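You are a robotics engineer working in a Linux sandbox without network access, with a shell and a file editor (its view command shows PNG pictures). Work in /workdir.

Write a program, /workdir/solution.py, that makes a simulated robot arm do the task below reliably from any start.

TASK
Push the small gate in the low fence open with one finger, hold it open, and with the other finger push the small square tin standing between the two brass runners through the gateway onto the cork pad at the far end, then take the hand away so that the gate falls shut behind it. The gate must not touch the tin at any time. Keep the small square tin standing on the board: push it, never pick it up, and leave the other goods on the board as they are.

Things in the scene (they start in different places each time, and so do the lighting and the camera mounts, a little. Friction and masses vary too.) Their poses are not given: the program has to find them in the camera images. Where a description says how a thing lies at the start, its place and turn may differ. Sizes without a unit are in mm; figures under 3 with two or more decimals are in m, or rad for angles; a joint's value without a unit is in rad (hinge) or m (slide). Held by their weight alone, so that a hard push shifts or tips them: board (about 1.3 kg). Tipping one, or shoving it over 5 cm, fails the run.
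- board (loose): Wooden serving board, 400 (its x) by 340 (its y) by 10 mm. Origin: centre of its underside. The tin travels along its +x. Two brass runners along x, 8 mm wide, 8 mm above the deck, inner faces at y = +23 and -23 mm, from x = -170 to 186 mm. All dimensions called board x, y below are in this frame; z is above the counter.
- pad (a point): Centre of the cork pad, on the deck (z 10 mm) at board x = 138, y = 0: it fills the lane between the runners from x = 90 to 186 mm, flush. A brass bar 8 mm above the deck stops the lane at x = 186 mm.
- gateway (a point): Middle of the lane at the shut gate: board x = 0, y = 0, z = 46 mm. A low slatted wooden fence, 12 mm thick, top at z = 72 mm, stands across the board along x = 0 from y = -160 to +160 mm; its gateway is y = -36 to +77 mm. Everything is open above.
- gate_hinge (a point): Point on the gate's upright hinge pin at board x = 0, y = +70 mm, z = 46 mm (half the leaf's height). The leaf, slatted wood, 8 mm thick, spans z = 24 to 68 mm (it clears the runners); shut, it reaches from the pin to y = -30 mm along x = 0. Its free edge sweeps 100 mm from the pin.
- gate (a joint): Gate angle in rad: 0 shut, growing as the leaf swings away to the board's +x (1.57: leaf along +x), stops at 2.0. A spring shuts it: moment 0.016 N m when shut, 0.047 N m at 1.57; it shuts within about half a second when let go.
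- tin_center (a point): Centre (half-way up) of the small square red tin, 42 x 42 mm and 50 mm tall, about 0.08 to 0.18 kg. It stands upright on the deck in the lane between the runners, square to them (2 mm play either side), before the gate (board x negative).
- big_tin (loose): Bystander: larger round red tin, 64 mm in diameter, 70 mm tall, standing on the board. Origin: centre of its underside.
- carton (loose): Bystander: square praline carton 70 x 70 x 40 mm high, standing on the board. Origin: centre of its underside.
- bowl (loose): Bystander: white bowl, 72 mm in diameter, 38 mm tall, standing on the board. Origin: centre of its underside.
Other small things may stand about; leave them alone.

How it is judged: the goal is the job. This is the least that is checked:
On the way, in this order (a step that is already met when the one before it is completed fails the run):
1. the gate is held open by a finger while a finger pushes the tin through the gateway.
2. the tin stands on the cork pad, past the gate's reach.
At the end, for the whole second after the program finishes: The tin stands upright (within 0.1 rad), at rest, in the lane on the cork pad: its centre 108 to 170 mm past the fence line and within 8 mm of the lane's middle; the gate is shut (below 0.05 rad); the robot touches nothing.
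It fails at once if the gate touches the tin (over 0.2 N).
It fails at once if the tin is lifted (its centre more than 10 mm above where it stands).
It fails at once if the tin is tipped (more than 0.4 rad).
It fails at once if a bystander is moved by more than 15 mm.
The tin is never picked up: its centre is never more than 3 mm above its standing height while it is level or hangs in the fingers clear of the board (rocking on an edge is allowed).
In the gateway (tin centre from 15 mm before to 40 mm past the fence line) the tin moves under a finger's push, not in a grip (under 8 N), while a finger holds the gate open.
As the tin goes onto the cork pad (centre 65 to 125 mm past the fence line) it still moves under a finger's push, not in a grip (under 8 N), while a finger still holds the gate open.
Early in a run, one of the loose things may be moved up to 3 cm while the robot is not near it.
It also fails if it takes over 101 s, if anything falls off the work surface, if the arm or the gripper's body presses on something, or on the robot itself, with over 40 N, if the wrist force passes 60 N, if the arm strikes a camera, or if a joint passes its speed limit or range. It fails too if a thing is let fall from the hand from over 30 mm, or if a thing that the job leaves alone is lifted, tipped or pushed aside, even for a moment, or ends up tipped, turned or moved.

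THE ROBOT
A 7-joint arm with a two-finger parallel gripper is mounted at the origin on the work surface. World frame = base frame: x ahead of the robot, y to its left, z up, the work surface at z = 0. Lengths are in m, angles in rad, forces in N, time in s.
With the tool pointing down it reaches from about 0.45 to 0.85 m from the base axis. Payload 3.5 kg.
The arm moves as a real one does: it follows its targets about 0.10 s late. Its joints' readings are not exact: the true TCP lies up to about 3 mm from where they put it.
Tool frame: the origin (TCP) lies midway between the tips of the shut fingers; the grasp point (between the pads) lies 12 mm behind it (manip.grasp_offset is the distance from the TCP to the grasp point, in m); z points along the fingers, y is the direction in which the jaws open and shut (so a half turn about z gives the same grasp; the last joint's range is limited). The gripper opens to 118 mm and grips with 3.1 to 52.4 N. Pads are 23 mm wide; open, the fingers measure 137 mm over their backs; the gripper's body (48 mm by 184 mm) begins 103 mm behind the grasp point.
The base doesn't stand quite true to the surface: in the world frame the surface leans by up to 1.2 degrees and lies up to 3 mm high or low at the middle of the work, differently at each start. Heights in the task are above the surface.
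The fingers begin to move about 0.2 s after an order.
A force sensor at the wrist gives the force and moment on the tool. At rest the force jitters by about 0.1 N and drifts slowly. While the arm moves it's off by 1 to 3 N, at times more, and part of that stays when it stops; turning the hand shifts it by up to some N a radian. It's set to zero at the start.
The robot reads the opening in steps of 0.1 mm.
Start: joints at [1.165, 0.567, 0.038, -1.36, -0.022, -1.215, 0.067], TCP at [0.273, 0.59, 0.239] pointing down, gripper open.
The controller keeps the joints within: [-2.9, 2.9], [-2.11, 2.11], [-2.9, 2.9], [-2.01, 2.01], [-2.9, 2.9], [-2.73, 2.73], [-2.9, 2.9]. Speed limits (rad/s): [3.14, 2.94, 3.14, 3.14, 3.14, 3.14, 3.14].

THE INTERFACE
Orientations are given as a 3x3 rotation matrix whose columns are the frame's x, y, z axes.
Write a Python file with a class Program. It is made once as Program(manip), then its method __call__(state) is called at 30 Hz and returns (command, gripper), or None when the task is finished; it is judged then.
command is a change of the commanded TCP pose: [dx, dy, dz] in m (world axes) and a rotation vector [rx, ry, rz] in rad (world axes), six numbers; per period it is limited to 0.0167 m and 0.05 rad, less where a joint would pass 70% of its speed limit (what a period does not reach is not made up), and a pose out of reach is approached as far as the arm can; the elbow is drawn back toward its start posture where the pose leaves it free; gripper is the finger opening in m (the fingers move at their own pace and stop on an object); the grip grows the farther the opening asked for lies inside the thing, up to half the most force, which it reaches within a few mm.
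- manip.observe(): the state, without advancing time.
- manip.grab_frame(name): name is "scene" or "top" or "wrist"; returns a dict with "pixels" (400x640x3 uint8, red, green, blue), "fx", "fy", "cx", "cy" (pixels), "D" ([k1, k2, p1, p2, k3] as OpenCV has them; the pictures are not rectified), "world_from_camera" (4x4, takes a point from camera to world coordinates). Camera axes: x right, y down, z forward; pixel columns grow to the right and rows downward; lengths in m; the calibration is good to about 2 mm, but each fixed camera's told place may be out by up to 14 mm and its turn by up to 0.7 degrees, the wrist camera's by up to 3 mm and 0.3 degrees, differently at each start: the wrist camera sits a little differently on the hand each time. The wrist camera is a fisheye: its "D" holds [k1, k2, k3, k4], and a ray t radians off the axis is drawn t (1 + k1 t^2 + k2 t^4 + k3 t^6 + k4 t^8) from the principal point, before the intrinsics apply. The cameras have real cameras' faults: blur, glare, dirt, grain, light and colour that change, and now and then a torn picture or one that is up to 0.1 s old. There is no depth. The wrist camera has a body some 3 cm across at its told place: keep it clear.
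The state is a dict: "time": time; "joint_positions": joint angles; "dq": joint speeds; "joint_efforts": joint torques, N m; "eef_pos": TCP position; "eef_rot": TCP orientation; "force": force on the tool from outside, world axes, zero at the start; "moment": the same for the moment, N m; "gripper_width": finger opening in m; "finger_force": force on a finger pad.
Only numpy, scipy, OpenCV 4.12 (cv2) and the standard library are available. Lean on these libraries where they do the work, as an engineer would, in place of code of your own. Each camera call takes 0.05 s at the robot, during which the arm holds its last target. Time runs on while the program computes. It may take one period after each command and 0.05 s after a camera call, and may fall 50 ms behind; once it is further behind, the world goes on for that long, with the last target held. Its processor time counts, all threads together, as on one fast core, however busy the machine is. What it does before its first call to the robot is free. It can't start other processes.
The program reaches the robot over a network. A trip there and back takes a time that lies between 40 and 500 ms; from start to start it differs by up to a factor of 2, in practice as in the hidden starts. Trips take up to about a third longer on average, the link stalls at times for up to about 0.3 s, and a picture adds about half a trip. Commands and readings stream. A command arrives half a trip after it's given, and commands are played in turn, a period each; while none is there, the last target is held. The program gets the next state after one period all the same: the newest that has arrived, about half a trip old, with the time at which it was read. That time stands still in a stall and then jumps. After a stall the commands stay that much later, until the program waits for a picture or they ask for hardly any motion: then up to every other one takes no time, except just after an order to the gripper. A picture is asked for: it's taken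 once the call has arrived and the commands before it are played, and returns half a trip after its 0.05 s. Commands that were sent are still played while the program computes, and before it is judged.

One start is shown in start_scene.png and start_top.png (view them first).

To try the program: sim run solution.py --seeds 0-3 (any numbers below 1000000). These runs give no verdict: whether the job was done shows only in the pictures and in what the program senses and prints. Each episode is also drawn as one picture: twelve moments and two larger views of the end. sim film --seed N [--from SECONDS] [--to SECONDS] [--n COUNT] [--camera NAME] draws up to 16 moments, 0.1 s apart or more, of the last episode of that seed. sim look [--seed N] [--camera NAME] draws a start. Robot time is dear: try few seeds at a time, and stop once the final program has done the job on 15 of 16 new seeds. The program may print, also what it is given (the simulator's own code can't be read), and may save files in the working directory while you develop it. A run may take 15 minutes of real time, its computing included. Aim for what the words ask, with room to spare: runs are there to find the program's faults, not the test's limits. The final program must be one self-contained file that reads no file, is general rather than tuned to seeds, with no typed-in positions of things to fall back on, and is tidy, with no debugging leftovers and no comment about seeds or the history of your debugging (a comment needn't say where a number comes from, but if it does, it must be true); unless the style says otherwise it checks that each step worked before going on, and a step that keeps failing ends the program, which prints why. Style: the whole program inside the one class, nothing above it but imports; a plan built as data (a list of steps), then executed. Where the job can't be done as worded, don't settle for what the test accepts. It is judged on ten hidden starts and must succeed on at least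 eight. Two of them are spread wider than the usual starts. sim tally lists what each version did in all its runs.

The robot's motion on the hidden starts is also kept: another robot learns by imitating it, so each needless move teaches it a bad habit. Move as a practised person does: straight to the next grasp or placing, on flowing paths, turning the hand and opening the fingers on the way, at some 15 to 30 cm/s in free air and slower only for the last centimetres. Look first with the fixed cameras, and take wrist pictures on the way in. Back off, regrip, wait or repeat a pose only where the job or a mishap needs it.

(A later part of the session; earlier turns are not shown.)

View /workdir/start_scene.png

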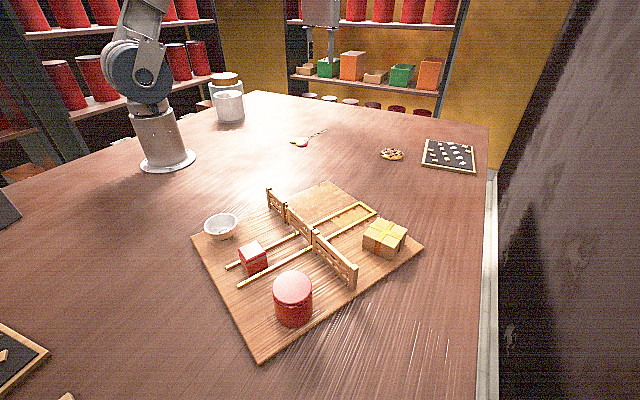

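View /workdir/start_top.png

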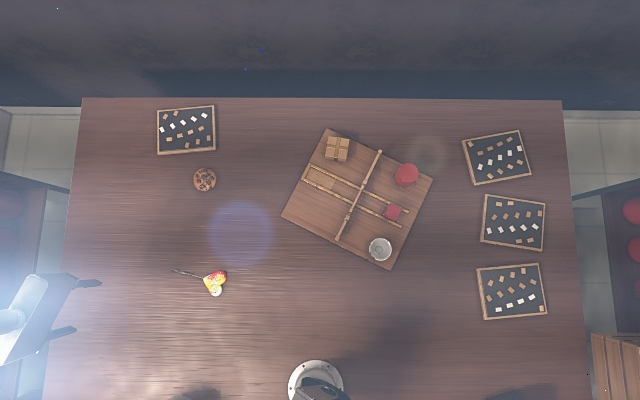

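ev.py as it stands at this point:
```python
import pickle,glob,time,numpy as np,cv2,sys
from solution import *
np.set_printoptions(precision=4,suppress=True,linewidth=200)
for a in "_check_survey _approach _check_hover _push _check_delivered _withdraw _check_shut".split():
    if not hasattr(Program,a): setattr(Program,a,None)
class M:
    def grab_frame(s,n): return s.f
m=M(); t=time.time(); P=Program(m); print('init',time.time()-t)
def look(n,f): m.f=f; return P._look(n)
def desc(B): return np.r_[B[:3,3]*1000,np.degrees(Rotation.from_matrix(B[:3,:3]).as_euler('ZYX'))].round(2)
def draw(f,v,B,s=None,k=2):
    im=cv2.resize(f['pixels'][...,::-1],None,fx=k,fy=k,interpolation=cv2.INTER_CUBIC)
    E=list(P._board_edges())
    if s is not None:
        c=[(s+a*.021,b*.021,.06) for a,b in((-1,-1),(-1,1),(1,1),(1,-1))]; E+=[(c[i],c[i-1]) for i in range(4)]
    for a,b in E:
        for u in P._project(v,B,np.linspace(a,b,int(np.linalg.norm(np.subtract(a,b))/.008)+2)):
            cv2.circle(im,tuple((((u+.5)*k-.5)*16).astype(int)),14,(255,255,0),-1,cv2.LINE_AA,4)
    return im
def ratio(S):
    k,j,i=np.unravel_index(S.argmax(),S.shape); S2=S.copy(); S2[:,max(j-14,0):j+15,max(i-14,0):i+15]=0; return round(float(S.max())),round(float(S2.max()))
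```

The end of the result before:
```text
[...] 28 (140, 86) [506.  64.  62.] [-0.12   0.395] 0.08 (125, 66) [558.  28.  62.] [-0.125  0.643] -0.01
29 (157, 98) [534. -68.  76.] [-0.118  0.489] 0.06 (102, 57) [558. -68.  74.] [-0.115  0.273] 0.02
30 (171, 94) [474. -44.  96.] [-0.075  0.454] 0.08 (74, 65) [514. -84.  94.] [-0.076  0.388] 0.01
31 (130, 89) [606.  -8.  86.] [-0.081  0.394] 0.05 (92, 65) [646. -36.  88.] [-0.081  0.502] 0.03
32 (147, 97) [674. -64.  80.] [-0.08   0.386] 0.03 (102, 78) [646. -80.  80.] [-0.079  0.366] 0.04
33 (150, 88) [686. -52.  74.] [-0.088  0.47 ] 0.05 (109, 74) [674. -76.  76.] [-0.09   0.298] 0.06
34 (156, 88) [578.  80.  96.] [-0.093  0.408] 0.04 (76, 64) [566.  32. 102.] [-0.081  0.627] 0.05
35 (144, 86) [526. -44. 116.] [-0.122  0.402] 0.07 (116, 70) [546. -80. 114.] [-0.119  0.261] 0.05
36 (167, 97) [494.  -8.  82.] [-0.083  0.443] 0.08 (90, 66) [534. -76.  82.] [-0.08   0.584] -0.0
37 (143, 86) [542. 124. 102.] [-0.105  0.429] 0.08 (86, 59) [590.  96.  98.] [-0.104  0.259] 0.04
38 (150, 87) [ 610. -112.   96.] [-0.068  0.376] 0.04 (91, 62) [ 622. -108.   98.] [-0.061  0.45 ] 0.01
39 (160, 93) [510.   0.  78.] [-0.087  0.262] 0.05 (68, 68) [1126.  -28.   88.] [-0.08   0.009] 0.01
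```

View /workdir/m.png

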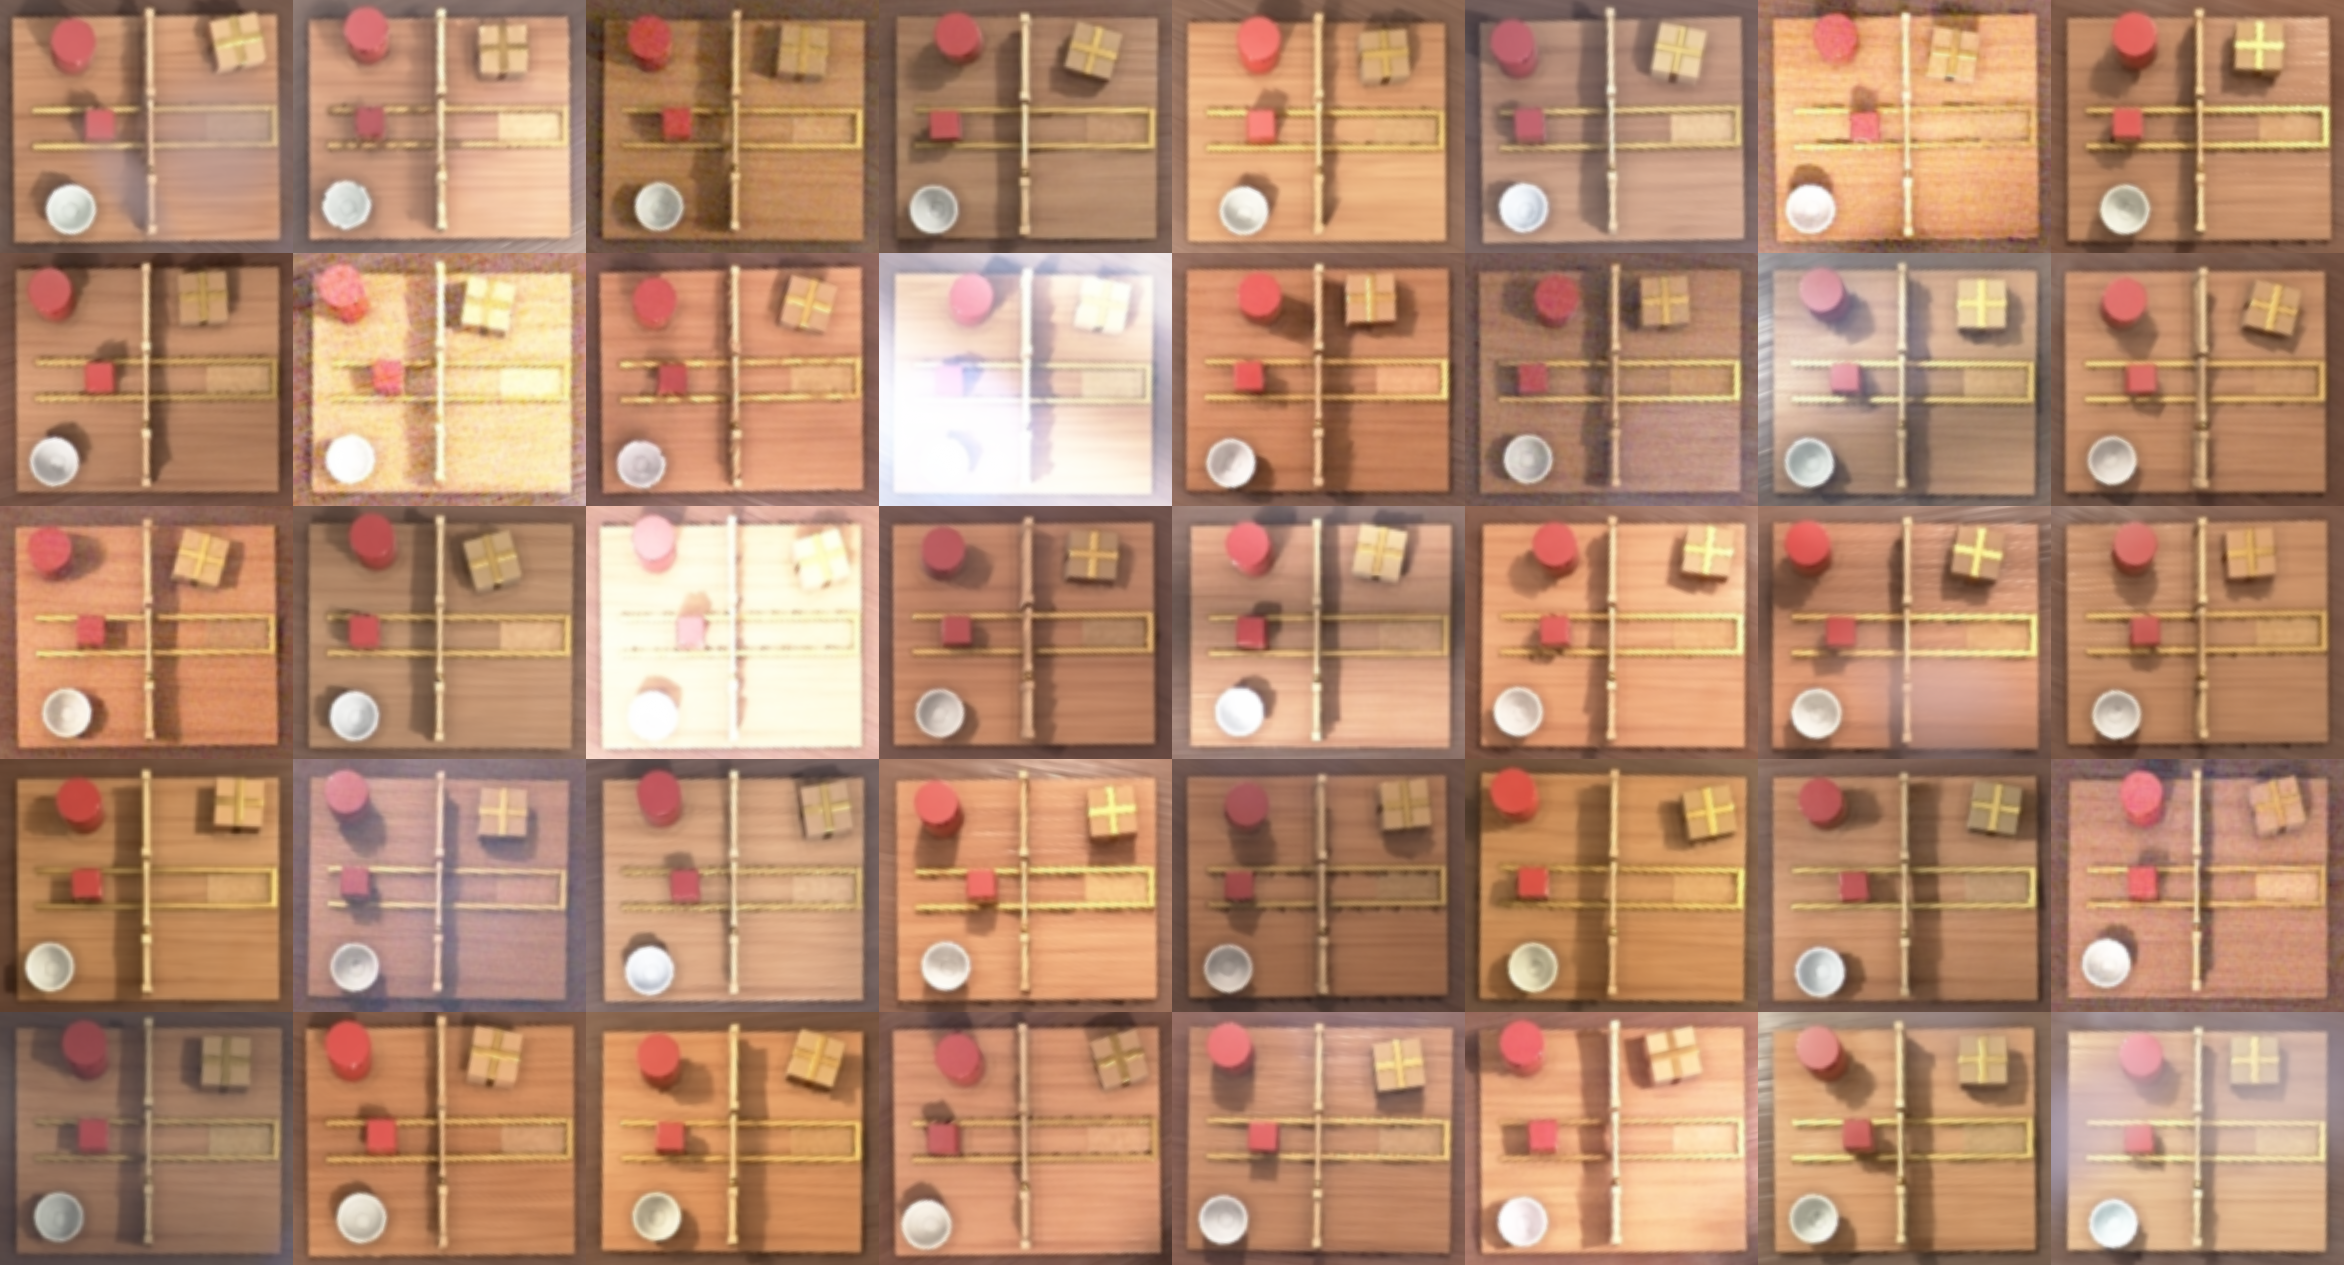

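```bash
cd /workdir; cat > solution.py <<'E'
import cv2
import numpy as np
from scipy import fft, ndimage
from scipy.interpolate import PchipInterpolator
from scipy.optimize import least_squares
from scipy.spatial.transform import Rotation


class Program:
    """Holds the gate open with one finger and pushes the tin to the pad with the other.

    The hand comes down with one finger behind the tin and the other ahead of it, on the
    hinge's side. Both advance. The leading finger swings the gate open and lingers on the
    leaf while the hand turns and narrows, so that the pushing finger carries on past it.

    Board coordinates are those of the task, in metres; poses are 4x4 matrices. A posture
    is a row (x, y, z, tilt about x, tilt about y, heading, opening) in world coordinates.
    """

    # The board and the things on it.
    BOARD_HALF = (0.200, 0.170)
    DECK_Z, RUNNER_Z, TIN_TOP_Z, LEAF_TOP_Z = 0.010, 0.018, 0.060, 0.068
    RUNNER_X, RUNNER_Y = (-0.170, 0.186), (0.023, 0.031)
    FENCE_HALF = 0.160
    HINGE_Y, LEAF_LENGTH, LEAF_HALF = 0.070, 0.100, 0.004
    TIN_HALF = 0.021
    BEFORE_GATE = (-0.170, -0.035)  # where the tin's centre can be while the gate is shut
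    PAD_X, PAD_TOLERANCE = 0.138, 0.015
    GATE_SHUT = 0.05

    # The hand.
    PERIOD = 1 / 30
    POINT_DOWN = Rotation.from_euler("x", np.pi)
    FINGER_HALF_WIDTH, FINGER_HALF_THICKNESS = 0.0115, 0.005
    JAW_LEAD = 4  # periods by which the fingers answer later than the arm
    WRIST_RANGE = 2.8
    FORCE_LIMIT = 12.0

    # The stroke, in board coordinates.
    HOVER_Z, CLEAR_Z, PUSH_Z = 0.130, 0.085, 0.027
    LEAN = np.radians(3)  # the fingertips lead, so the tin is pushed low and stays upright
    RUN_UP = 0.011  # gap between the pushing finger and the tin on the way down
    SHORT_OF_GATE = -0.022  # the gate finger comes down no nearer to the shut leaf
    GATE_FINGER_X = PchipInterpolator(  # from the tin's x
        [-0.200, -0.050, 0.000, 0.050, 0.100, 0.180], [-0.145, 0.005, 0.048, 0.070, 0.080, 0.086])
    GATE_FINGER_Y = PchipInterpolator(  # from its own x
        [-0.150, -0.060, -0.022, 0.020, 0.060, 0.090], [0.030, 0.033, 0.042, 0.045, 0.052, 0.054])
    AIR_SPEED, NEAR_SPEED, PUSH_SPEED, TOUCH_SPEED = 0.28, 0.17, 0.09, 0.05
    TURN_SPEED, ACCELERATION = 0.9, 0.5

    # The ground plan on which the board is searched for, and what counts as seen.
    CELL, CELLS = 0.004, 288
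    ORIGIN = np.array([0.05, -0.576])
    YAWS = np.radians(np.arange(0, 180, 2.0))
    MIN_EDGE_SHARE = 0.45
    FAINT_TIN, CLEAR_TIN = 0.08, 0.2

    def __init__(self, manip):
        cv2.setNumThreads(1)
        self.manip = manip
        self.templates = [self._template(yaw) for yaw in self.YAWS]
        self.board = None  # world from board
        self.tin_x = None
        self.heading_offset = None  # from the jaws' direction on the board to the hand's heading
        self.state = None
        self.target = None  # the posture last commanded
        self.bump = None  # the force that cut the last motion short, if one did
        self.plan = [
            dict(name="find the board and the tin", move=None, check=self._check_found, tries=4),
            dict(name="bring the hand over the tin", move=self._approach,
                 check=self._check_over_tin, tries=4),
            dict(name="hold the gate open and push the tin onto the pad", move=self._push,
                 check=self._check_on_pad, tries=3),
            dict(name="lift the hand and let the gate shut", move=self._withdraw,
                 check=self._check_shut, tries=3),
        ]
        self.commands = self._execute()

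    def __call__(self, state):
        self.state = state
        return next(self.commands, None)

    def _execute(self):
        """Runs the plan. A check returns what is wrong, or None if its step worked."""
        self.target = self._measured_posture()
        for step in self.plan:
            for _ in range(step["tries"]):
                if step["move"]:
                    yield from step["move"]()
                problem = step["check"]()
                if problem is None:
                    break
                print(f"Trying to {step['name']}: {problem}.")
            else:
                print(f"Stopped, unable to {step['name']}: {problem}.")
                return
        print(f"Done: the tin stands {self.tin_x * 1000:.0f} mm past the fence, the gate is shut.")

    # Steps and their checks

    def _check_found(self):
        """Looks from above, and from the side too if the tin is not clear from there."""
        sightings = []
        for camera in ("top", "scene"):
            view = self._look(camera)
            sightings.append(self._orient(view, self._search(view)))
            if sightings[-1][2] > self.CLEAR_TIN:
                break
        self.board, self.tin_x, contrast = max(sightings, key=lambda sighting: sighting[2])
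        if contrast < self.FAINT_TIN:
            return "no board with a red tin in its lane is in sight"
        return None

    def _approach(self):
        """Swings round the base to the hover posture, turning and opening on the way."""
        start = self._resume()
        self.heading_offset = self._choose_hand(start)
        goal = self._stroke(self.HOVER_Z)[1][0]
        path = np.linspace(start, goal, 200)
        a, b = complex(*start[:2]), complex(*goal[:2])
        arc = np.linspace(abs(a), abs(b), 200) * np.exp(1j * np.linspace(*np.angle([a, b]), 200))
        path[:, 0], path[:, 1] = arc.real, arc.imag
        yield from self._follow(path, self.AIR_SPEED)

    def _check_over_tin(self):
        """Measures the board and the tin afresh from close by: they may have been moved."""
        view = self._look("wrist")
        board, share = self._fit_board(view, self._orient(view, self._search(view, self.board))[0])
        if share < self.MIN_EDGE_SHARE:
            return "the wrist camera does not make out the board"
        tin_x, contrast = self._find_tin(view, board, *self.BEFORE_GATE)
        if contrast < self.FAINT_TIN:
            return "the wrist camera does not make out the tin"
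        self.board, self.tin_x = board, tin_x
        miss = self._stroke(self.HOVER_Z)[1][0] - self._resume()
        if np.linalg.norm(miss[:3]) > 0.06 or abs(miss[5]) > 0.4:
            return "the hand is not over the tin"
        return None

    def _push(self):
        """Comes down astride the tin and runs the stroke, in one motion."""
        if self.tin_x > self.PAD_X - self.PAD_TOLERANCE:
            return
        start = self._resume()
        tin_xs, stroke = self._stroke(self.PUSH_Z)
        drop = max(start[2] - stroke[0, 2], 0)
        heights = np.linspace(drop, 0, 100)
        # Any sideways correction is over before the fingertips are among the things.
        clear = self.CLEAR_Z - self.PUSH_Z
        aim = np.clip((drop - heights) / max(drop - clear, 0.3 * drop, 1e-6), 0, 1)
        descent = start + (aim * aim * (3 - 2 * aim))[:, None] * (stroke[0] - start)
        descent[:, 2] = stroke[0, 2] + heights
        speeds = np.r_[
            np.interp(heights, [0.005, 0.04], [self.TOUCH_SPEED, self.NEAR_SPEED]),
            np.interp(tin_xs - self.tin_x, [0.005, 0.03], [self.TOUCH_SPEED, self.PUSH_SPEED])]
        yield from self._follow(np.r_[[start], descent, stroke], np.r_[speeds[0], speeds])
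        reached = np.linalg.norm(stroke[:, :3] - self.target[:3], axis=1).argmin()
        self.tin_x = max(self.tin_x, tin_xs[reached])

    def _check_on_pad(self):
        """The gate is let go only once the tin is seen beyond its reach."""
        view = self._look_again()
        tin_x, contrast = self._find_tin(view, self.board, self.tin_x - 0.04, self.tin_x + 0.04)
        if contrast > self.FAINT_TIN:
            self.tin_x = tin_x
        if self.tin_x < self.PAD_X - self.PAD_TOLERANCE:
            cause = f", after the hand met {self.bump:.0f} N" if self.bump else ""
            return f"the tin is at {self.tin_x * 1000:.0f} mm, short of the pad{cause}"
        if contrast < self.FAINT_TIN:
            return "the tin is not seen on the pad"
        return None

    def _withdraw(self):
        """Eases off the tin and rises, so that the leaf slips out under the fingertips."""
        start = self._resume()
        height = self._apply(np.linalg.inv(self.board), start[:3])[2]
        rise = np.linspace(0, max(self.HOVER_Z - height, 0), 100)
        back = 0.007 * (1 - np.exp(-rise / 0.004))
        path = np.tile(start, (len(rise), 1))
        path[:, :3] += np.c_[-back, 0 * rise, rise] @ self.board[:3, :3].T
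        yield from self._follow(path, np.interp(rise, [0, 0.03], [self.TOUCH_SPEED, self.NEAR_SPEED]))

    def _check_shut(self):
        view = self._look_again()
        angle = self._gate_angle(view)
        if angle > self.GATE_SHUT:
            return f"the gate stands {angle:.2f} rad open"
        self.tin_x, contrast = self._find_tin(view, self.board, 0.04, 0.17)
        if contrast < self.FAINT_TIN or abs(self.tin_x - self.PAD_X) > 2 * self.PAD_TOLERANCE:
            return "the tin is not seen on the pad"
        return None

    # Motion

    def _finger_paths(self):
        """The tin's x over the stroke, and the centres of both fingers as x + iy on the board."""
        tin_xs = np.linspace(self.tin_x - self.RUN_UP, self.PAD_X, 300)
        gate_x = self.GATE_FINGER_X(tin_xs)
        if self.tin_x < self.BEFORE_GATE[1]:
            excess = max(gate_x[0] - self.SHORT_OF_GATE, 0)
            gate_x -= excess * np.exp(-(tin_xs - tin_xs[0]) / 0.02)
        holder = gate_x + 1j * self.GATE_FINGER_Y(gate_x)
        # The pushing finger's foremost corner, which depends on the jaws' direction,
        # follows the middle of the tin's back.
        pusher = tin_xs - self.TIN_HALF + 0j
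        for _ in range(5):
            jaws = np.angle(holder - pusher)
            corner = (self.FINGER_HALF_WIDTH * np.abs(np.sin(jaws))
                      + self.FINGER_HALF_THICKNESS * np.abs(np.cos(jaws)))
            pusher = tin_xs - self.TIN_HALF - corner + 0.005j * np.cos(jaws)
        return tin_xs, pusher, holder

    def _stroke(self, height):
        """The tin's x and the hand's postures over the stroke, at a height above the counter."""
        tin_xs, pusher, holder = self._finger_paths()
        middle, span = (pusher + holder) / 2, holder - pusher
        positions = self._apply(self.board, np.c_[middle.real, middle.imag, 0 * tin_xs + height])
        leaning = Rotation.from_matrix(self.board[:3, :3]) * Rotation.from_euler("y", -self.LEAN)
        tilt_x, tilt_y, yaw = leaning.as_euler("XYZ")
        base = self.heading_offset + self._wrap(yaw - self.heading_offset + np.pi / 2, np.pi)
        return tin_xs, np.c_[positions, np.tile([tilt_x, tilt_y], (len(tin_xs), 1)),
                             base + np.angle(span), np.abs(span) - 2 * self.FINGER_HALF_THICKNESS]
E
echo
```

```bash
cd /workdir; python - <<'E'
s=open('solution.py').read()
s=s[:s.index("        base = self.heading_offset")]
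s=s.replace("""        self.heading_offset = None  # from the jaws' direction on the board to the hand's heading
""","").replace("""        self.heading_offset = self._choose_hand(start)
""","")
s+='''        headings = self._within_wrist_range(yaw + np.angle(span) - np.pi / 2, positions)
        openings = np.abs(span) - 2 * self.FINGER_HALF_THICKNESS
        tilts = np.tile([tilt_x, tilt_y], (len(tin_xs), 1))
        return tin_xs, np.c_[positions, tilts, headings, openings]

    def _within_wrist_range(self, headings, positions):
        """Adds the half turns that suit the last joint: either finger can take the gate."""
        swing = np.arctan2(positions[:, 1], positions[:, 0]) - np.arctan2(*self.target[1::-1])

        def cost(option):
            turn = option - self.target[5]
            wrist = self.state["joint_positions"][-1] + swing - turn
            return abs(turn[0]) + 100 * max(np.abs(wrist).max() - self.WRIST_RANGE, 0)

        return min((headings + k * np.pi for k in range(-3, 4)), key=cost)

    def _rotation(self, posture):
        return Rotation.from_euler("XYZ", posture[3:6]) * self.POINT_DOWN

    def _measured_posture(self):
        angles = (Rotation.from_matrix(self.state["eef_rot"]) * self.POINT_DOWN).as_euler("XYZ")
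        return np.r_[self.state["eef_pos"], angles, self.state["gripper_width"]]

    def _resume(self):
        """The posture to move on from: the last target, unless the arm fell short of it."""
        self.state = self.manip.observe()
        measured = self._measured_posture()
        measured[5] = np.unwrap([self.target[5], measured[5]])[1]
        miss = measured - self.target
        if np.linalg.norm(miss[:3]) > 0.006 or np.linalg.norm(miss[3:6]) > 0.05:
            self.target = measured
        return self.target

    def _pace(self, path, speeds):
        """One posture per period along a path, within the speed and acceleration limits."""
        steps = np.diff(path, axis=0)
        travel = np.linalg.norm(steps[:, :3], axis=1)
        turn = np.linalg.norm(steps[:, 3:6], axis=1)
        lengths = np.maximum(travel, 0.05 * turn) + 1e-9
        limits = np.broadcast_to(speeds, len(path)).copy()
        limits[1:] = np.minimum(limits[1:], self.TURN_SPEED * lengths / (turn + 1e-12))
        limits[[0, -1]] = 0
        distance = np.r_[0, np.cumsum(lengths)]
        reachable = limits ** 2 + 2 * self.ACCELERATION * np.abs(distance - distance[:, None])
        speeds = np.sqrt(reachable.min(1))
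        times = np.r_[0, np.cumsum(2 * lengths / (speeds[1:] + speeds[:-1]))]
        # Smoothing in time rounds the corners; the trailing periods let the arm catch up.
        ticks = np.arange(-4, times[-1] / self.PERIOD + 8) * self.PERIOD
        postures = np.column_stack([np.interp(ticks, times, column) for column in path.T])
        return ndimage.gaussian_filter1d(postures, 2.0, axis=0, mode="nearest", truncate=2.0)

    def _command(self, posture, opening):
        turn = (self._rotation(posture) * self._rotation(self.target).inv()).as_rotvec()
        shift = posture[:3] - self.target[:3]
        self.target = posture
        return np.r_[shift, turn], float(opening)

    def _follow(self, path, speeds):
        """Plays a path. If the hand meets something, backs up to just before that place."""
        postures = self._pace(path, speeds)
        unloaded = np.array(self.state["force"])
        self.bump = None
        for i, posture in enumerate(postures):
            yield self._command(posture, postures[min(i + self.JAW_LEAD, len(postures) - 1), 6])
            force = np.linalg.norm(self.state["force"] - unloaded)
            if force > self.FORCE_LIMIT:
                self.bump = force
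                gaps = np.linalg.norm(postures[:i + 1, :3] - self.state["eef_pos"], axis=1)
                clear = np.flatnonzero(gaps[:gaps.argmin()] > 0.008).max(initial=0)
                for posture in [*postures[clear:i + 1][::-1], *[postures[clear]] * 8]:
                    yield self._command(posture, posture[6])
                return

    # Vision

    @staticmethod
    def _apply(pose, points):
        return np.asarray(points) @ pose[:3, :3].T + pose[:3, 3]

    @staticmethod
    def _pose(position, rotvec):
        pose = np.eye(4)
        pose[:3, :3] = Rotation.from_rotvec(rotvec).as_matrix()
        pose[:3, 3] = position
        return pose

    def _look(self, camera):
        frame = self.manip.grab_frame(camera)
        return dict(
            lens=cv2.fisheye if camera == "wrist" else cv2,
            K=np.array([[frame["fx"], 0, frame["cx"]], [0, frame["fy"], frame["cy"]], [0, 0, 1]]),
            D=np.asarray(frame["D"], float),
            from_world=np.linalg.inv(frame["world_from_camera"]),
            # Logarithms make contrasts much the same in light and in shade.
            image=np.log(cv2.GaussianBlur(frame["pixels"].astype(np.float32), (0, 0), 0.7) + 20),
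        )

    def _look_again(self):
        """A wrist picture, with the board's pose brought up to date if it shows well enough."""
        view = self._look("wrist")
        board, share = self._fit_board(view, self.board)
        if share > self.MIN_EDGE_SHARE:
            self.board = board
        return view

    def _project(self, view, board, points):
        """Pixels of points given in board coordinates."""
        seen = self._apply(view["from_world"] @ board, points)
        pixels, _ = view["lens"].projectPoints(
            seen.reshape(-1, 1, 3), np.zeros(3), np.zeros(3), view["K"], view["D"])
        return pixels.reshape(*seen.shape[:-1], 2)

    def _sample(self, view, pixels):
        flat = pixels.reshape(len(pixels), -1, 2).astype(np.float32)
        colours = cv2.remap(view["image"], flat, None, cv2.INTER_LINEAR,
                            borderMode=cv2.BORDER_REPLICATE)
        return colours.reshape(*pixels.shape[:-1], 3)

    def _ground_plan(self, view, z):
        """The picture as it falls on the level plane at a height."""
        x, y = self.ORIGIN
        grid = np.array([[self.CELL, 0, x], [0, self.CELL, y], [0, 0, z], [0, 0, 1]])
        rays = (view["from_world"] @ grid)[:3]
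        maps = view["lens"].initUndistortRectifyMap(
            view["K"], view["D"], np.linalg.inv(rays), np.eye(3), (self.CELLS,) * 2, cv2.CV_32FC1)
        return cv2.remap(view["image"], *maps, cv2.INTER_LINEAR, borderMode=cv2.BORDER_REPLICATE)

    def _board_edges(self):
        """The ends of the straight edges of the deck, the runners and the fence."""
        (hx, hy), (x0, x1) = self.BOARD_HALF, self.RUNNER_X
        edges = []
        for side in (-1, 1):
            edges.append([(-hx, side * hy, self.DECK_Z), (hx, side * hy, self.DECK_Z)])
            edges.append([(side * hx, -hy, self.DECK_Z), (side * hx, hy, self.DECK_Z)])
            edges += [[(x0, side * y, self.RUNNER_Z), (x1, side * y, self.RUNNER_Z)]
                      for y in self.RUNNER_Y]
            edges.append([(side * self.LEAF_HALF, y, self.LEAF_TOP_Z)
                          for y in (-self.FENCE_HALF, self.FENCE_HALF)])
        return np.array(edges)

    def _template(self, yaw):
        """Spectra of the board's edges at one yaw, at deck level and at fence level.

        Edge normals are squared complex numbers, so light-to-dark equals dark-to-light.
        """
        layers = np.zeros((2, self.CELLS, self.CELLS), complex)
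        for ends in self._board_edges():
            a, b = (ends[:, 0] + 1j * ends[:, 1]) * np.exp(1j * yaw) / self.CELL
            cells = np.round(np.linspace(a, b, int(abs(b - a))))
            where = int(ends[0, 2] > self.RUNNER_Z), cells.imag.astype(int), cells.real.astype(int)
            np.add.at(layers, where, (1j * (b - a) / abs(b - a)) ** 2)
        spectra = fft.fft2(layers)
        ridges = (ndimage.fourier_gaussian(spectra, (0, 1, 1))
                  - ndimage.fourier_gaussian(spectra, (0, 3, 3)))
        return ridges.conj().astype(np.complex64)

    def _search(self, view, near=None):
        """The level board pose, up to a half turn, whose edges match the picture best."""
        spectra = []
        for z in ((self.DECK_Z + self.RUNNER_Z) / 2, self.LEAF_TOP_Z):
            plan = self._ground_plan(view, z)
            slope = cv2.Sobel(plan, -1, 1, 0) + 1j * cv2.Sobel(plan, -1, 0, 1)
            energy = (np.abs(slope) ** 2).sum(2)
            background = cv2.GaussianBlur(energy, (0, 0), 5) + 0.02
            spectra.append(fft.fft2((slope ** 2).sum(2) / (energy + background)))
        xs, ys = self.ORIGIN[:, None] + self.CELL * np.arange(self.CELLS)
        allowed, turns = True, np.zeros(len(self.YAWS))
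        if near is not None:
            allowed = np.hypot(xs - near[0, 3], ys[:, None] - near[1, 3]) < 0.09
            turns = self.YAWS - np.arctan2(near[1, 0], near[0, 0])
        peaks = []
        for k in np.flatnonzero(np.abs(np.sin(turns)) < 0.3):
            deck, fence = self.templates[k]
            scores = fft.ifft2(deck * spectra[0] + fence * spectra[1]).real * allowed
            _, score, _, (column, row) = cv2.minMaxLoc(scores)
            peaks.append((score, xs[column], ys[row], self.YAWS[k]))
        _, x, y, yaw = max(peaks)
        return self._pose([x, y, 0], [0, 0, yaw])

    def _orient(self, view, board):
        """Settles the half turn by the side the tin is on: (board, tin's x, tin's contrast)."""
        options = board, board @ self._pose([0, 0, 0], [0, 0, np.pi])
        return max(((pose, *self._find_tin(view, pose, *self.BEFORE_GATE)) for pose in options),
                   key=lambda sighting: sighting[2])

    def _fit_board(self, view, board):
        """Refines all six freedoms on the edges: (board, share of the edges that fit)."""
        pieces, normals = [], []
        for a, b in self._board_edges():
            count = int(np.linalg.norm(b - a) / 0.03)
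            pieces.append(np.linspace(a, b, count * 8).reshape(count, 8, 3))
            normals += [np.cross(b - a, [0, 0, 1]) / np.linalg.norm(b - a)] * count
        pieces, normals = np.concatenate(pieces), np.array(normals)
        middles = pieces.mean(1)

        def project(change, points):
            return self._project(view, board @ self._pose(change[:3], change[3:]), points)

        def misses(change):
            return ((project(change, middles) - found) * across).sum(1)[usable]

        def residuals(change):
            return np.r_[misses(change), change[2] / 0.01, change[3:5] / 0.02]

        change = np.zeros(6)
        for reach in (0.008, 0.004, 0.003):
            # Each piece of edge slides sideways to the nearby strongest change of colour.
            offsets = np.arange(-reach, reach + 1e-6, 0.0005)
            pixels = project(change, pieces)
            tried = project(change, middles[:, None] + offsets[:, None] * normals[:, None])
            slides = tried - project(change, middles)[:, None]
            slope = np.gradient(self._sample(view, pixels[:, None] + slides[:, :, None]).mean(2),
                                axis=1)
            hue = slope - slope.mean(2, keepdims=True)
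            strength = np.linalg.norm(slope + 2 * hue, axis=2)
            best = (strength * (1 - 0.4 * (offsets / reach) ** 2)).argmax(1)
            each = np.arange(len(best))
            found = tried[each, best]
            along = pixels[:, -1] - pixels[:, 0]
            across = along[:, ::-1] * [1, -1] / np.linalg.norm(along, axis=1, keepdims=True)
            in_view = ((found > 3) & (found < np.array(view["image"].shape[1::-1]) - 4)).all(1)
            usable = in_view & (best > 0) & (best < len(offsets) - 1) & (strength[each, best] > 0.01)
            change = least_squares(residuals, change, loss="cauchy", f_scale=reach / 0.005,
                                   x_scale=0.01, max_nfev=12).x
        share = np.sum(np.abs(misses(change)) < 1.2) / max(in_view.sum(), len(pieces) / 2)
        return board @ self._pose(change[:3], change[3:]), share

    def _find_tin(self, view, board, lo, hi):
        """The tin's x in the lane, and how much redder its outline is inside than outside."""
        def contrast(x):
            h = self.TIN_HALF
            box = [(x + dx, dy, z) for dx in (-h, h) for dy in (-h, h)
                   for z in (self.RUNNER_Z, self.TIN_TOP_Z)]
            hull = cv2.convexHull(self._project(view, board, box).astype(np.float32))[:, 0]
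            sides = np.roll(hull, -1, 0) - hull
            lengths = np.linalg.norm(sides, axis=1)
            inward = sides[:, ::-1] * [-1, 1] / lengths[:, None]
            rim = hull[:, None] + sides[:, None] * np.linspace(0.05, 0.95, 12)[:, None]
            depths = np.array([1, 2.5, -1, -2.5])[:, None, None, None]
            red = (self._sample(view, rim + depths * inward[:, None]) @ [1, -2, 1]).mean(2)
            return np.average(red[:2].mean(0) - red[2:].mean(0), weights=lengths)

        rough = max(np.arange(lo, hi, 0.003), key=contrast)
        best = max(rough + np.linspace(-0.002, 0.002, 5), key=contrast)
        return best, contrast(best)

    def _gate_angle(self, view):
        """The angle at which the picture best shows the leaf's top, a bar between two edges."""
        def contrast(angle):
            along = np.array([np.sin(angle), -np.cos(angle), 0])
            line = (np.array([0, self.HINGE_Y, self.LEAF_TOP_Z])
                    + np.linspace(0.25, 0.95, 30)[:, None] * self.LEAF_LENGTH * along)
            offsets = np.array([-1.4, -0.6, 0.6, 1.4])[:, None, None] * self.LEAF_HALF
            points = line + offsets * np.cross(along, [0, 0, 1])
            rows = self._sample(view, self._project(view, self.board, points))
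            return np.linalg.norm(np.median(rows[[1, 2]] - rows[[0, 3]], axis=1), axis=1).prod()

        return max(np.arange(0, 1.7, 0.015), key=contrast)
'''
open('solution.py','w').write(s)
E
cat > geo.py <<'E'
from ev import *
def rect(c,u,hl,hw):
    t=np.linspace(-1,1,25); b=np.r_[t*hl+1j*hw,t*hl-1j*hw,hl+1j*t*hw,-hl+1j*t*hw]; return c+b*np.exp(1j*u)
dist=lambda a,b:np.abs(a[:,None]-b).min()
for s0 in(-.125,-.08,-.06,-.05):
    P.tin_x=s0; S,A,G=P._finger_paths(); print('s0',s0)
    for i in range(0,300,23):
        u=np.angle(G[i]-A[i]); g=rect(G[i],u,.005,.0115); tin=rect(max(S[i],s0),0,.021,.023)
        d=g-.07j; th=max(0,(np.arctan2(d.real,-d.imag)+np.arcsin(.004/abs(d))).max())
        leaf=rect(.07j+.05*np.exp(1j*(th-np.pi/2)),th-np.pi/2,.05,.004)
        print(f' s {S[i]*1e3:5.0f} G {G[i].real*1e3:4.0f},{G[i].imag*1e3:3.0f} u {np.degrees(u):4.0f} open {abs(G[i]-A[i])*1e3-10:4.0f} gate {th:.2f} leaf-tin {dist(leaf,tin)*1e3:4.0f} fing-tin {dist(g,tin)*1e3:4.0f} fing-pin {abs(d).min()*1e3:4.0f} fing-leaf {dist(g,leaf)*1e3:.0f}')
E
python geo.py
cat > devtail.py <<'E'


import pickle, time
class Program(Program):
    def __init__(s,m):
        s.frames=[]; s.tr=[]; s.notes=[]
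        class W:
            def observe(w): return m.observe()
            def grab_frame(w,n):
                f=m.grab_frame(n); s.frames.append((n,f,m.observe(),s.board,s.tin_x,s.target)); return f
        super().__init__(W())
    def _fit_board(s,v,b):
        B,q=super()._fit_board(v,b)
        print(f't {s.frames[-1][2]["time"]:.1f} fit',np.r_[B[:3,3]*1000,np.degrees(Rotation.from_matrix(B[:3,:3]).as_euler('ZYX'))].round(1).tolist(),round(q,2),'prior',None if s.board is None else (s.board[:2,3]*1000).round().tolist(),'track',((s.frames[-1][2]['eef_pos']-s.target[:3])*1000).round(1).tolist()); return B,q
    def _find_tin(s,*a):
        r=super()._find_tin(*a); s.notes.append(f'{r[0]*1000:.0f}/{r[1]:.2f}'); return r
    def _gate_angle(s,v):
        r=super()._gate_angle(v); s.notes.append(f'gate {r:.3f}'); return r
    def __call__(s,st):
        c=super().__call__(st); s.tr.append((st,s.target))
        if c is None:
            q=np.array([t[0]['joint_positions'] for t in s.tr]); F=np.array([t[0]['force'] for t in s.tr])
            print(s.notes,'q4min',q[:,3].min().round(2),'q7',q[:,6].min().round(2),q[:,6].max().round(2),'F',np.linalg.norm(F,axis=1).max().round(1),'finger',max(t[0]['finger_force'] for t in s.tr))
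            name=f'data/r{time.time():.3f}.pkl'; print(name); pickle.dump((s.frames,s.tr,s.board),open(name,'wb'))
        return c
E
cat solution.py devtail.py > dev.py
```

```text
init 0.932100772857666
s0 -0.125
 s  -136 G  -77, 32 u   17 open   82 gate 0.00 leaf-tin  100 fing-tin   23 fing-pin   80 fing-leaf 65
 s  -115 G  -56, 33 u   18 open   82 gate 0.00 leaf-tin   90 fing-tin   34 fing-pin   60 fing-leaf 44
 s   -94 G  -36, 39 u   21 open   84 gate 0.00 leaf-tin   69 fing-tin   35 fing-pin   40 fing-leaf 23
 s   -73 G  -16, 43 u   24 open   85 gate 0.00 leaf-tin   48 fing-tin   36 fing-pin   22 fing-leaf 3
 s   -52 G    3, 44 u   25 open   84 gate 0.52 leaf-tin   46 fing-tin   35 fing-pin   14 fing-leaf 0
 s   -31 G   23, 45 u   26 open   84 gate 1.24 leaf-tin   44 fing-tin   34 fing-pin   21 fing-leaf 0
 s   -10 G   42, 49 u   28 open   83 gate 1.46 leaf-tin   41 fing-tin   34 fing-pin   34 fing-leaf 0
 s    12 G   54, 51 u   32 open   78 gate 1.53 leaf-tin   42 fing-tin   29 fing-pin   46 fing-leaf 1
 s    33 G   64, 52 u   37 open   70 gate 1.55 leaf-tin   42 fing-tin   22 fing-pin   54 fing-leaf 1
 s    54 G   71, 53 u   45 open   60 gate 1.55 leaf-tin   41 fing-tin   18 fing-pin   61 fing-leaf 0
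 s    75 G   76, 53 u   56 open   51 gate 1.54 leaf-tin   40 fing-tin   20 fing-pin   65 fing-leaf 1
 s    96 G   79, 54 u   72 open   45 gate 1.51 leaf-tin   37 fing-tin   22 fing-pin   69 fing-leaf 0
 s   117 G   82, 54 u   92 open   44 gate 1.50 leaf-tin   36 fing-tin   26 fing-pin   71 fing-leaf 0
 s   138 G   84, 54 u  110 open   49 gate 1.53 leaf-tin   43 fing-tin   36 fing-pin   73 fing-leaf 1
s0 -0.08
 s   -91 G  -33, 40 u   22 open   84 gate 0.00 leaf-tin   55 fing-tin   25 fing-pin   37 fing-leaf 20
 s   -73 G  -17, 43 u   24 open   85 gate 0.00 leaf-tin   48 fing-tin   36 fing-pin   22 fing-leaf 4
 s   -56 G   -0, 44 u   24 open   84 gate 0.37 leaf-tin   45 fing-tin   35 fing-pin   14 fing-leaf 0
 s   -38 G   16, 45 u   25 open   84 gate 1.09 leaf-tin   46 fing-tin   34 fing-pin   18 fing-leaf 1
 s   -21 G   33, 47 u   27 open   84 gate 1.37 leaf-tin   42 fing-tin   35 fing-pin   27 fing-leaf 0
 s    -3 G   46, 50 u   30 open   82 gate 1.49 leaf-tin   41 fing-tin   33 fing-pin   38 fing-leaf 0
 s    15 G   56, 52 u   33 open   77 gate 1.53 leaf-tin   42 fing-tin   28 fing-pin   47 fing-leaf 0
 s    32 G   64, 52 u   37 open   70 gate 1.55 leaf-tin   42 fing-tin   22 fing-pin   54 fing-leaf 1
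 s    50 G   70, 53 u   43 open   62 gate 1.55 leaf-tin   42 fing-tin   18 fing-pin   60 fing-leaf 1
 s    68 G   74, 53 u   51 open   54 gate 1.55 leaf-tin   41 fing-tin   19 fing-pin   64 fing-leaf 1
 s    85 G   78, 53 u   63 open   48 gate 1.53 leaf-tin   39 fing-tin   21 fing-pin   67 fing-leaf 0
 s   103 G   80, 54 u   78 open   44 gate 1.50 leaf-tin   36 fing-tin   23 fing-pin   70 fing-leaf 0
 s   120 G   82, 54 u   95 open   44 gate 1.50 leaf-tin   36 fing-tin   27 fing-pin   71 fing-leaf 0
 s   138 G   84, 54 u  110 open   49 gate 1.53 leaf-tin   43 fing-tin   36 fing-pin   73 fing-leaf 1
s0 -0.06
 s   -71 G  -22, 42 u   25 open   78 gate 0.00 leaf-tin   35 fing-tin   18 fing-pin   27 fing-leaf 9
 s   -55 G   -3, 43 u   25 open   81 gate 0.30 leaf-tin   42 fing-tin   32 fing-pin   14 fing-leaf 0
 s   -39 G   14, 44 u   26 open   82 gate 1.02 leaf-tin   45 fing-tin   33 fing-pin   18 fing-leaf 1
 s   -23 G   30, 46 u   27 open   83 gate 1.34 leaf-tin   42 fing-tin   34 fing-pin   26 fing-leaf 1
 s    -7 G   43, 49 u   29 open   83 gate 1.47 leaf-tin   41 fing-tin   33 fing-pin   36 fing-leaf 1
 s     9 G   53, 51 u   32 open   78 gate 1.52 leaf-tin   41 fing-tin   29 fing-pin   44 fing-leaf 1
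 s    25 G   61, 52 u   35 open   73 gate 1.54 leaf-tin   42 fing-tin   24 fing-pin   52 fing-leaf 0
 s    42 G   67, 53 u   40 open   66 gate 1.55 leaf-tin   42 fing-tin   20 fing-pin   57 fing-leaf 1
 s    58 G   72, 53 u   46 open   58 gate 1.55 leaf-tin   41 fing-tin   19 fing-pin   62 fing-leaf 0
 s    74 G   76, 53 u   55 open   52 gate 1.54 leaf-tin   40 fing-tin   20 fing-pin   65 fing-leaf 1
 s    90 G   79, 54 u   66 open   46 gate 1.52 leaf-tin   38 fing-tin   21 fing-pin   68 fing-leaf 0
 s   106 G   81, 54 u   81 open   43 gate 1.49 leaf-tin   35 fing-tin   24 fing-pin   71 fing-leaf 0
 s   122 G   82, 54 u   97 open   45 gate 1.51 leaf-tin   37 fing-tin   28 fing-pin   72 fing-leaf 0
 s   138 G   84, 54 u  110 open   49 gate 1.53 leaf-tin   43 fing-tin   36 fing-pin   73 fing-leaf 1
s0 -0.05
 s   -61 G  -22, 42 u   28 open   69 gate 0.00 leaf-tin   25 fing-tin   10 fing-pin   28 fing-leaf 8
 s   -46 G    1, 44 u   27 open   77 gate 0.42 leaf-tin   38 fing-tin   27 fing-pin   14 fing-leaf 0
 s   -30 G   20, 45 u   27 open   80 gate 1.17 leaf-tin   43 fing-tin   31 fing-pin   20 fing-leaf 1
 s   -15 G   36, 48 u   28 open   82 gate 1.40 leaf-tin   41 fing-tin   33 fing-pin   30 fing-leaf 1
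 s     0 G   47, 50 u   30 open   81 gate 1.50 leaf-tin   41 fing-tin   31 fing-pin   39 fing-leaf 0
 s    16 G   56, 52 u   33 open   76 gate 1.53 leaf-tin   42 fing-tin   27 fing-pin   47 fing-leaf 0
 s    31 G   63, 52 u   37 open   70 gate 1.55 leaf-tin   42 fing-tin   22 fing-pin   54 fing-leaf 1
 s    46 G   69, 53 u   42 open   64 gate 1.55 leaf-tin   42 fing-tin   19 fing-pin   59 fing-leaf 1
 s    61 G   73, 53 u   48 open   57 gate 1.55 leaf-tin   41 fing-tin   19 fing-pin   62 fing-leaf 1
 s    77 G   76, 53 u   57 open   50 gate 1.54 leaf-tin   40 fing-tin   20 fing-pin   66 fing-leaf 1
 s    92 G   79, 54 u   68 open   46 gate 1.52 leaf-tin   38 fing-tin   22 fing-pin   69 fing-leaf 0
 s   107 G   81, 54 u   83 open   43 gate 1.49 leaf-tin   35 fing-tin   24 fing-pin   71 fing-leaf 0
 s   123 G   82, 54 u   97 open   45 gate 1.51 leaf-tin   37 fing-tin   28 fing-pin   72 fing-leaf 0
 s   138 G   84, 54 u  110 open   49 gate 1.53 leaf-tin   43 fing-tin   36 fing-pin   73 fing-leaf 1
```

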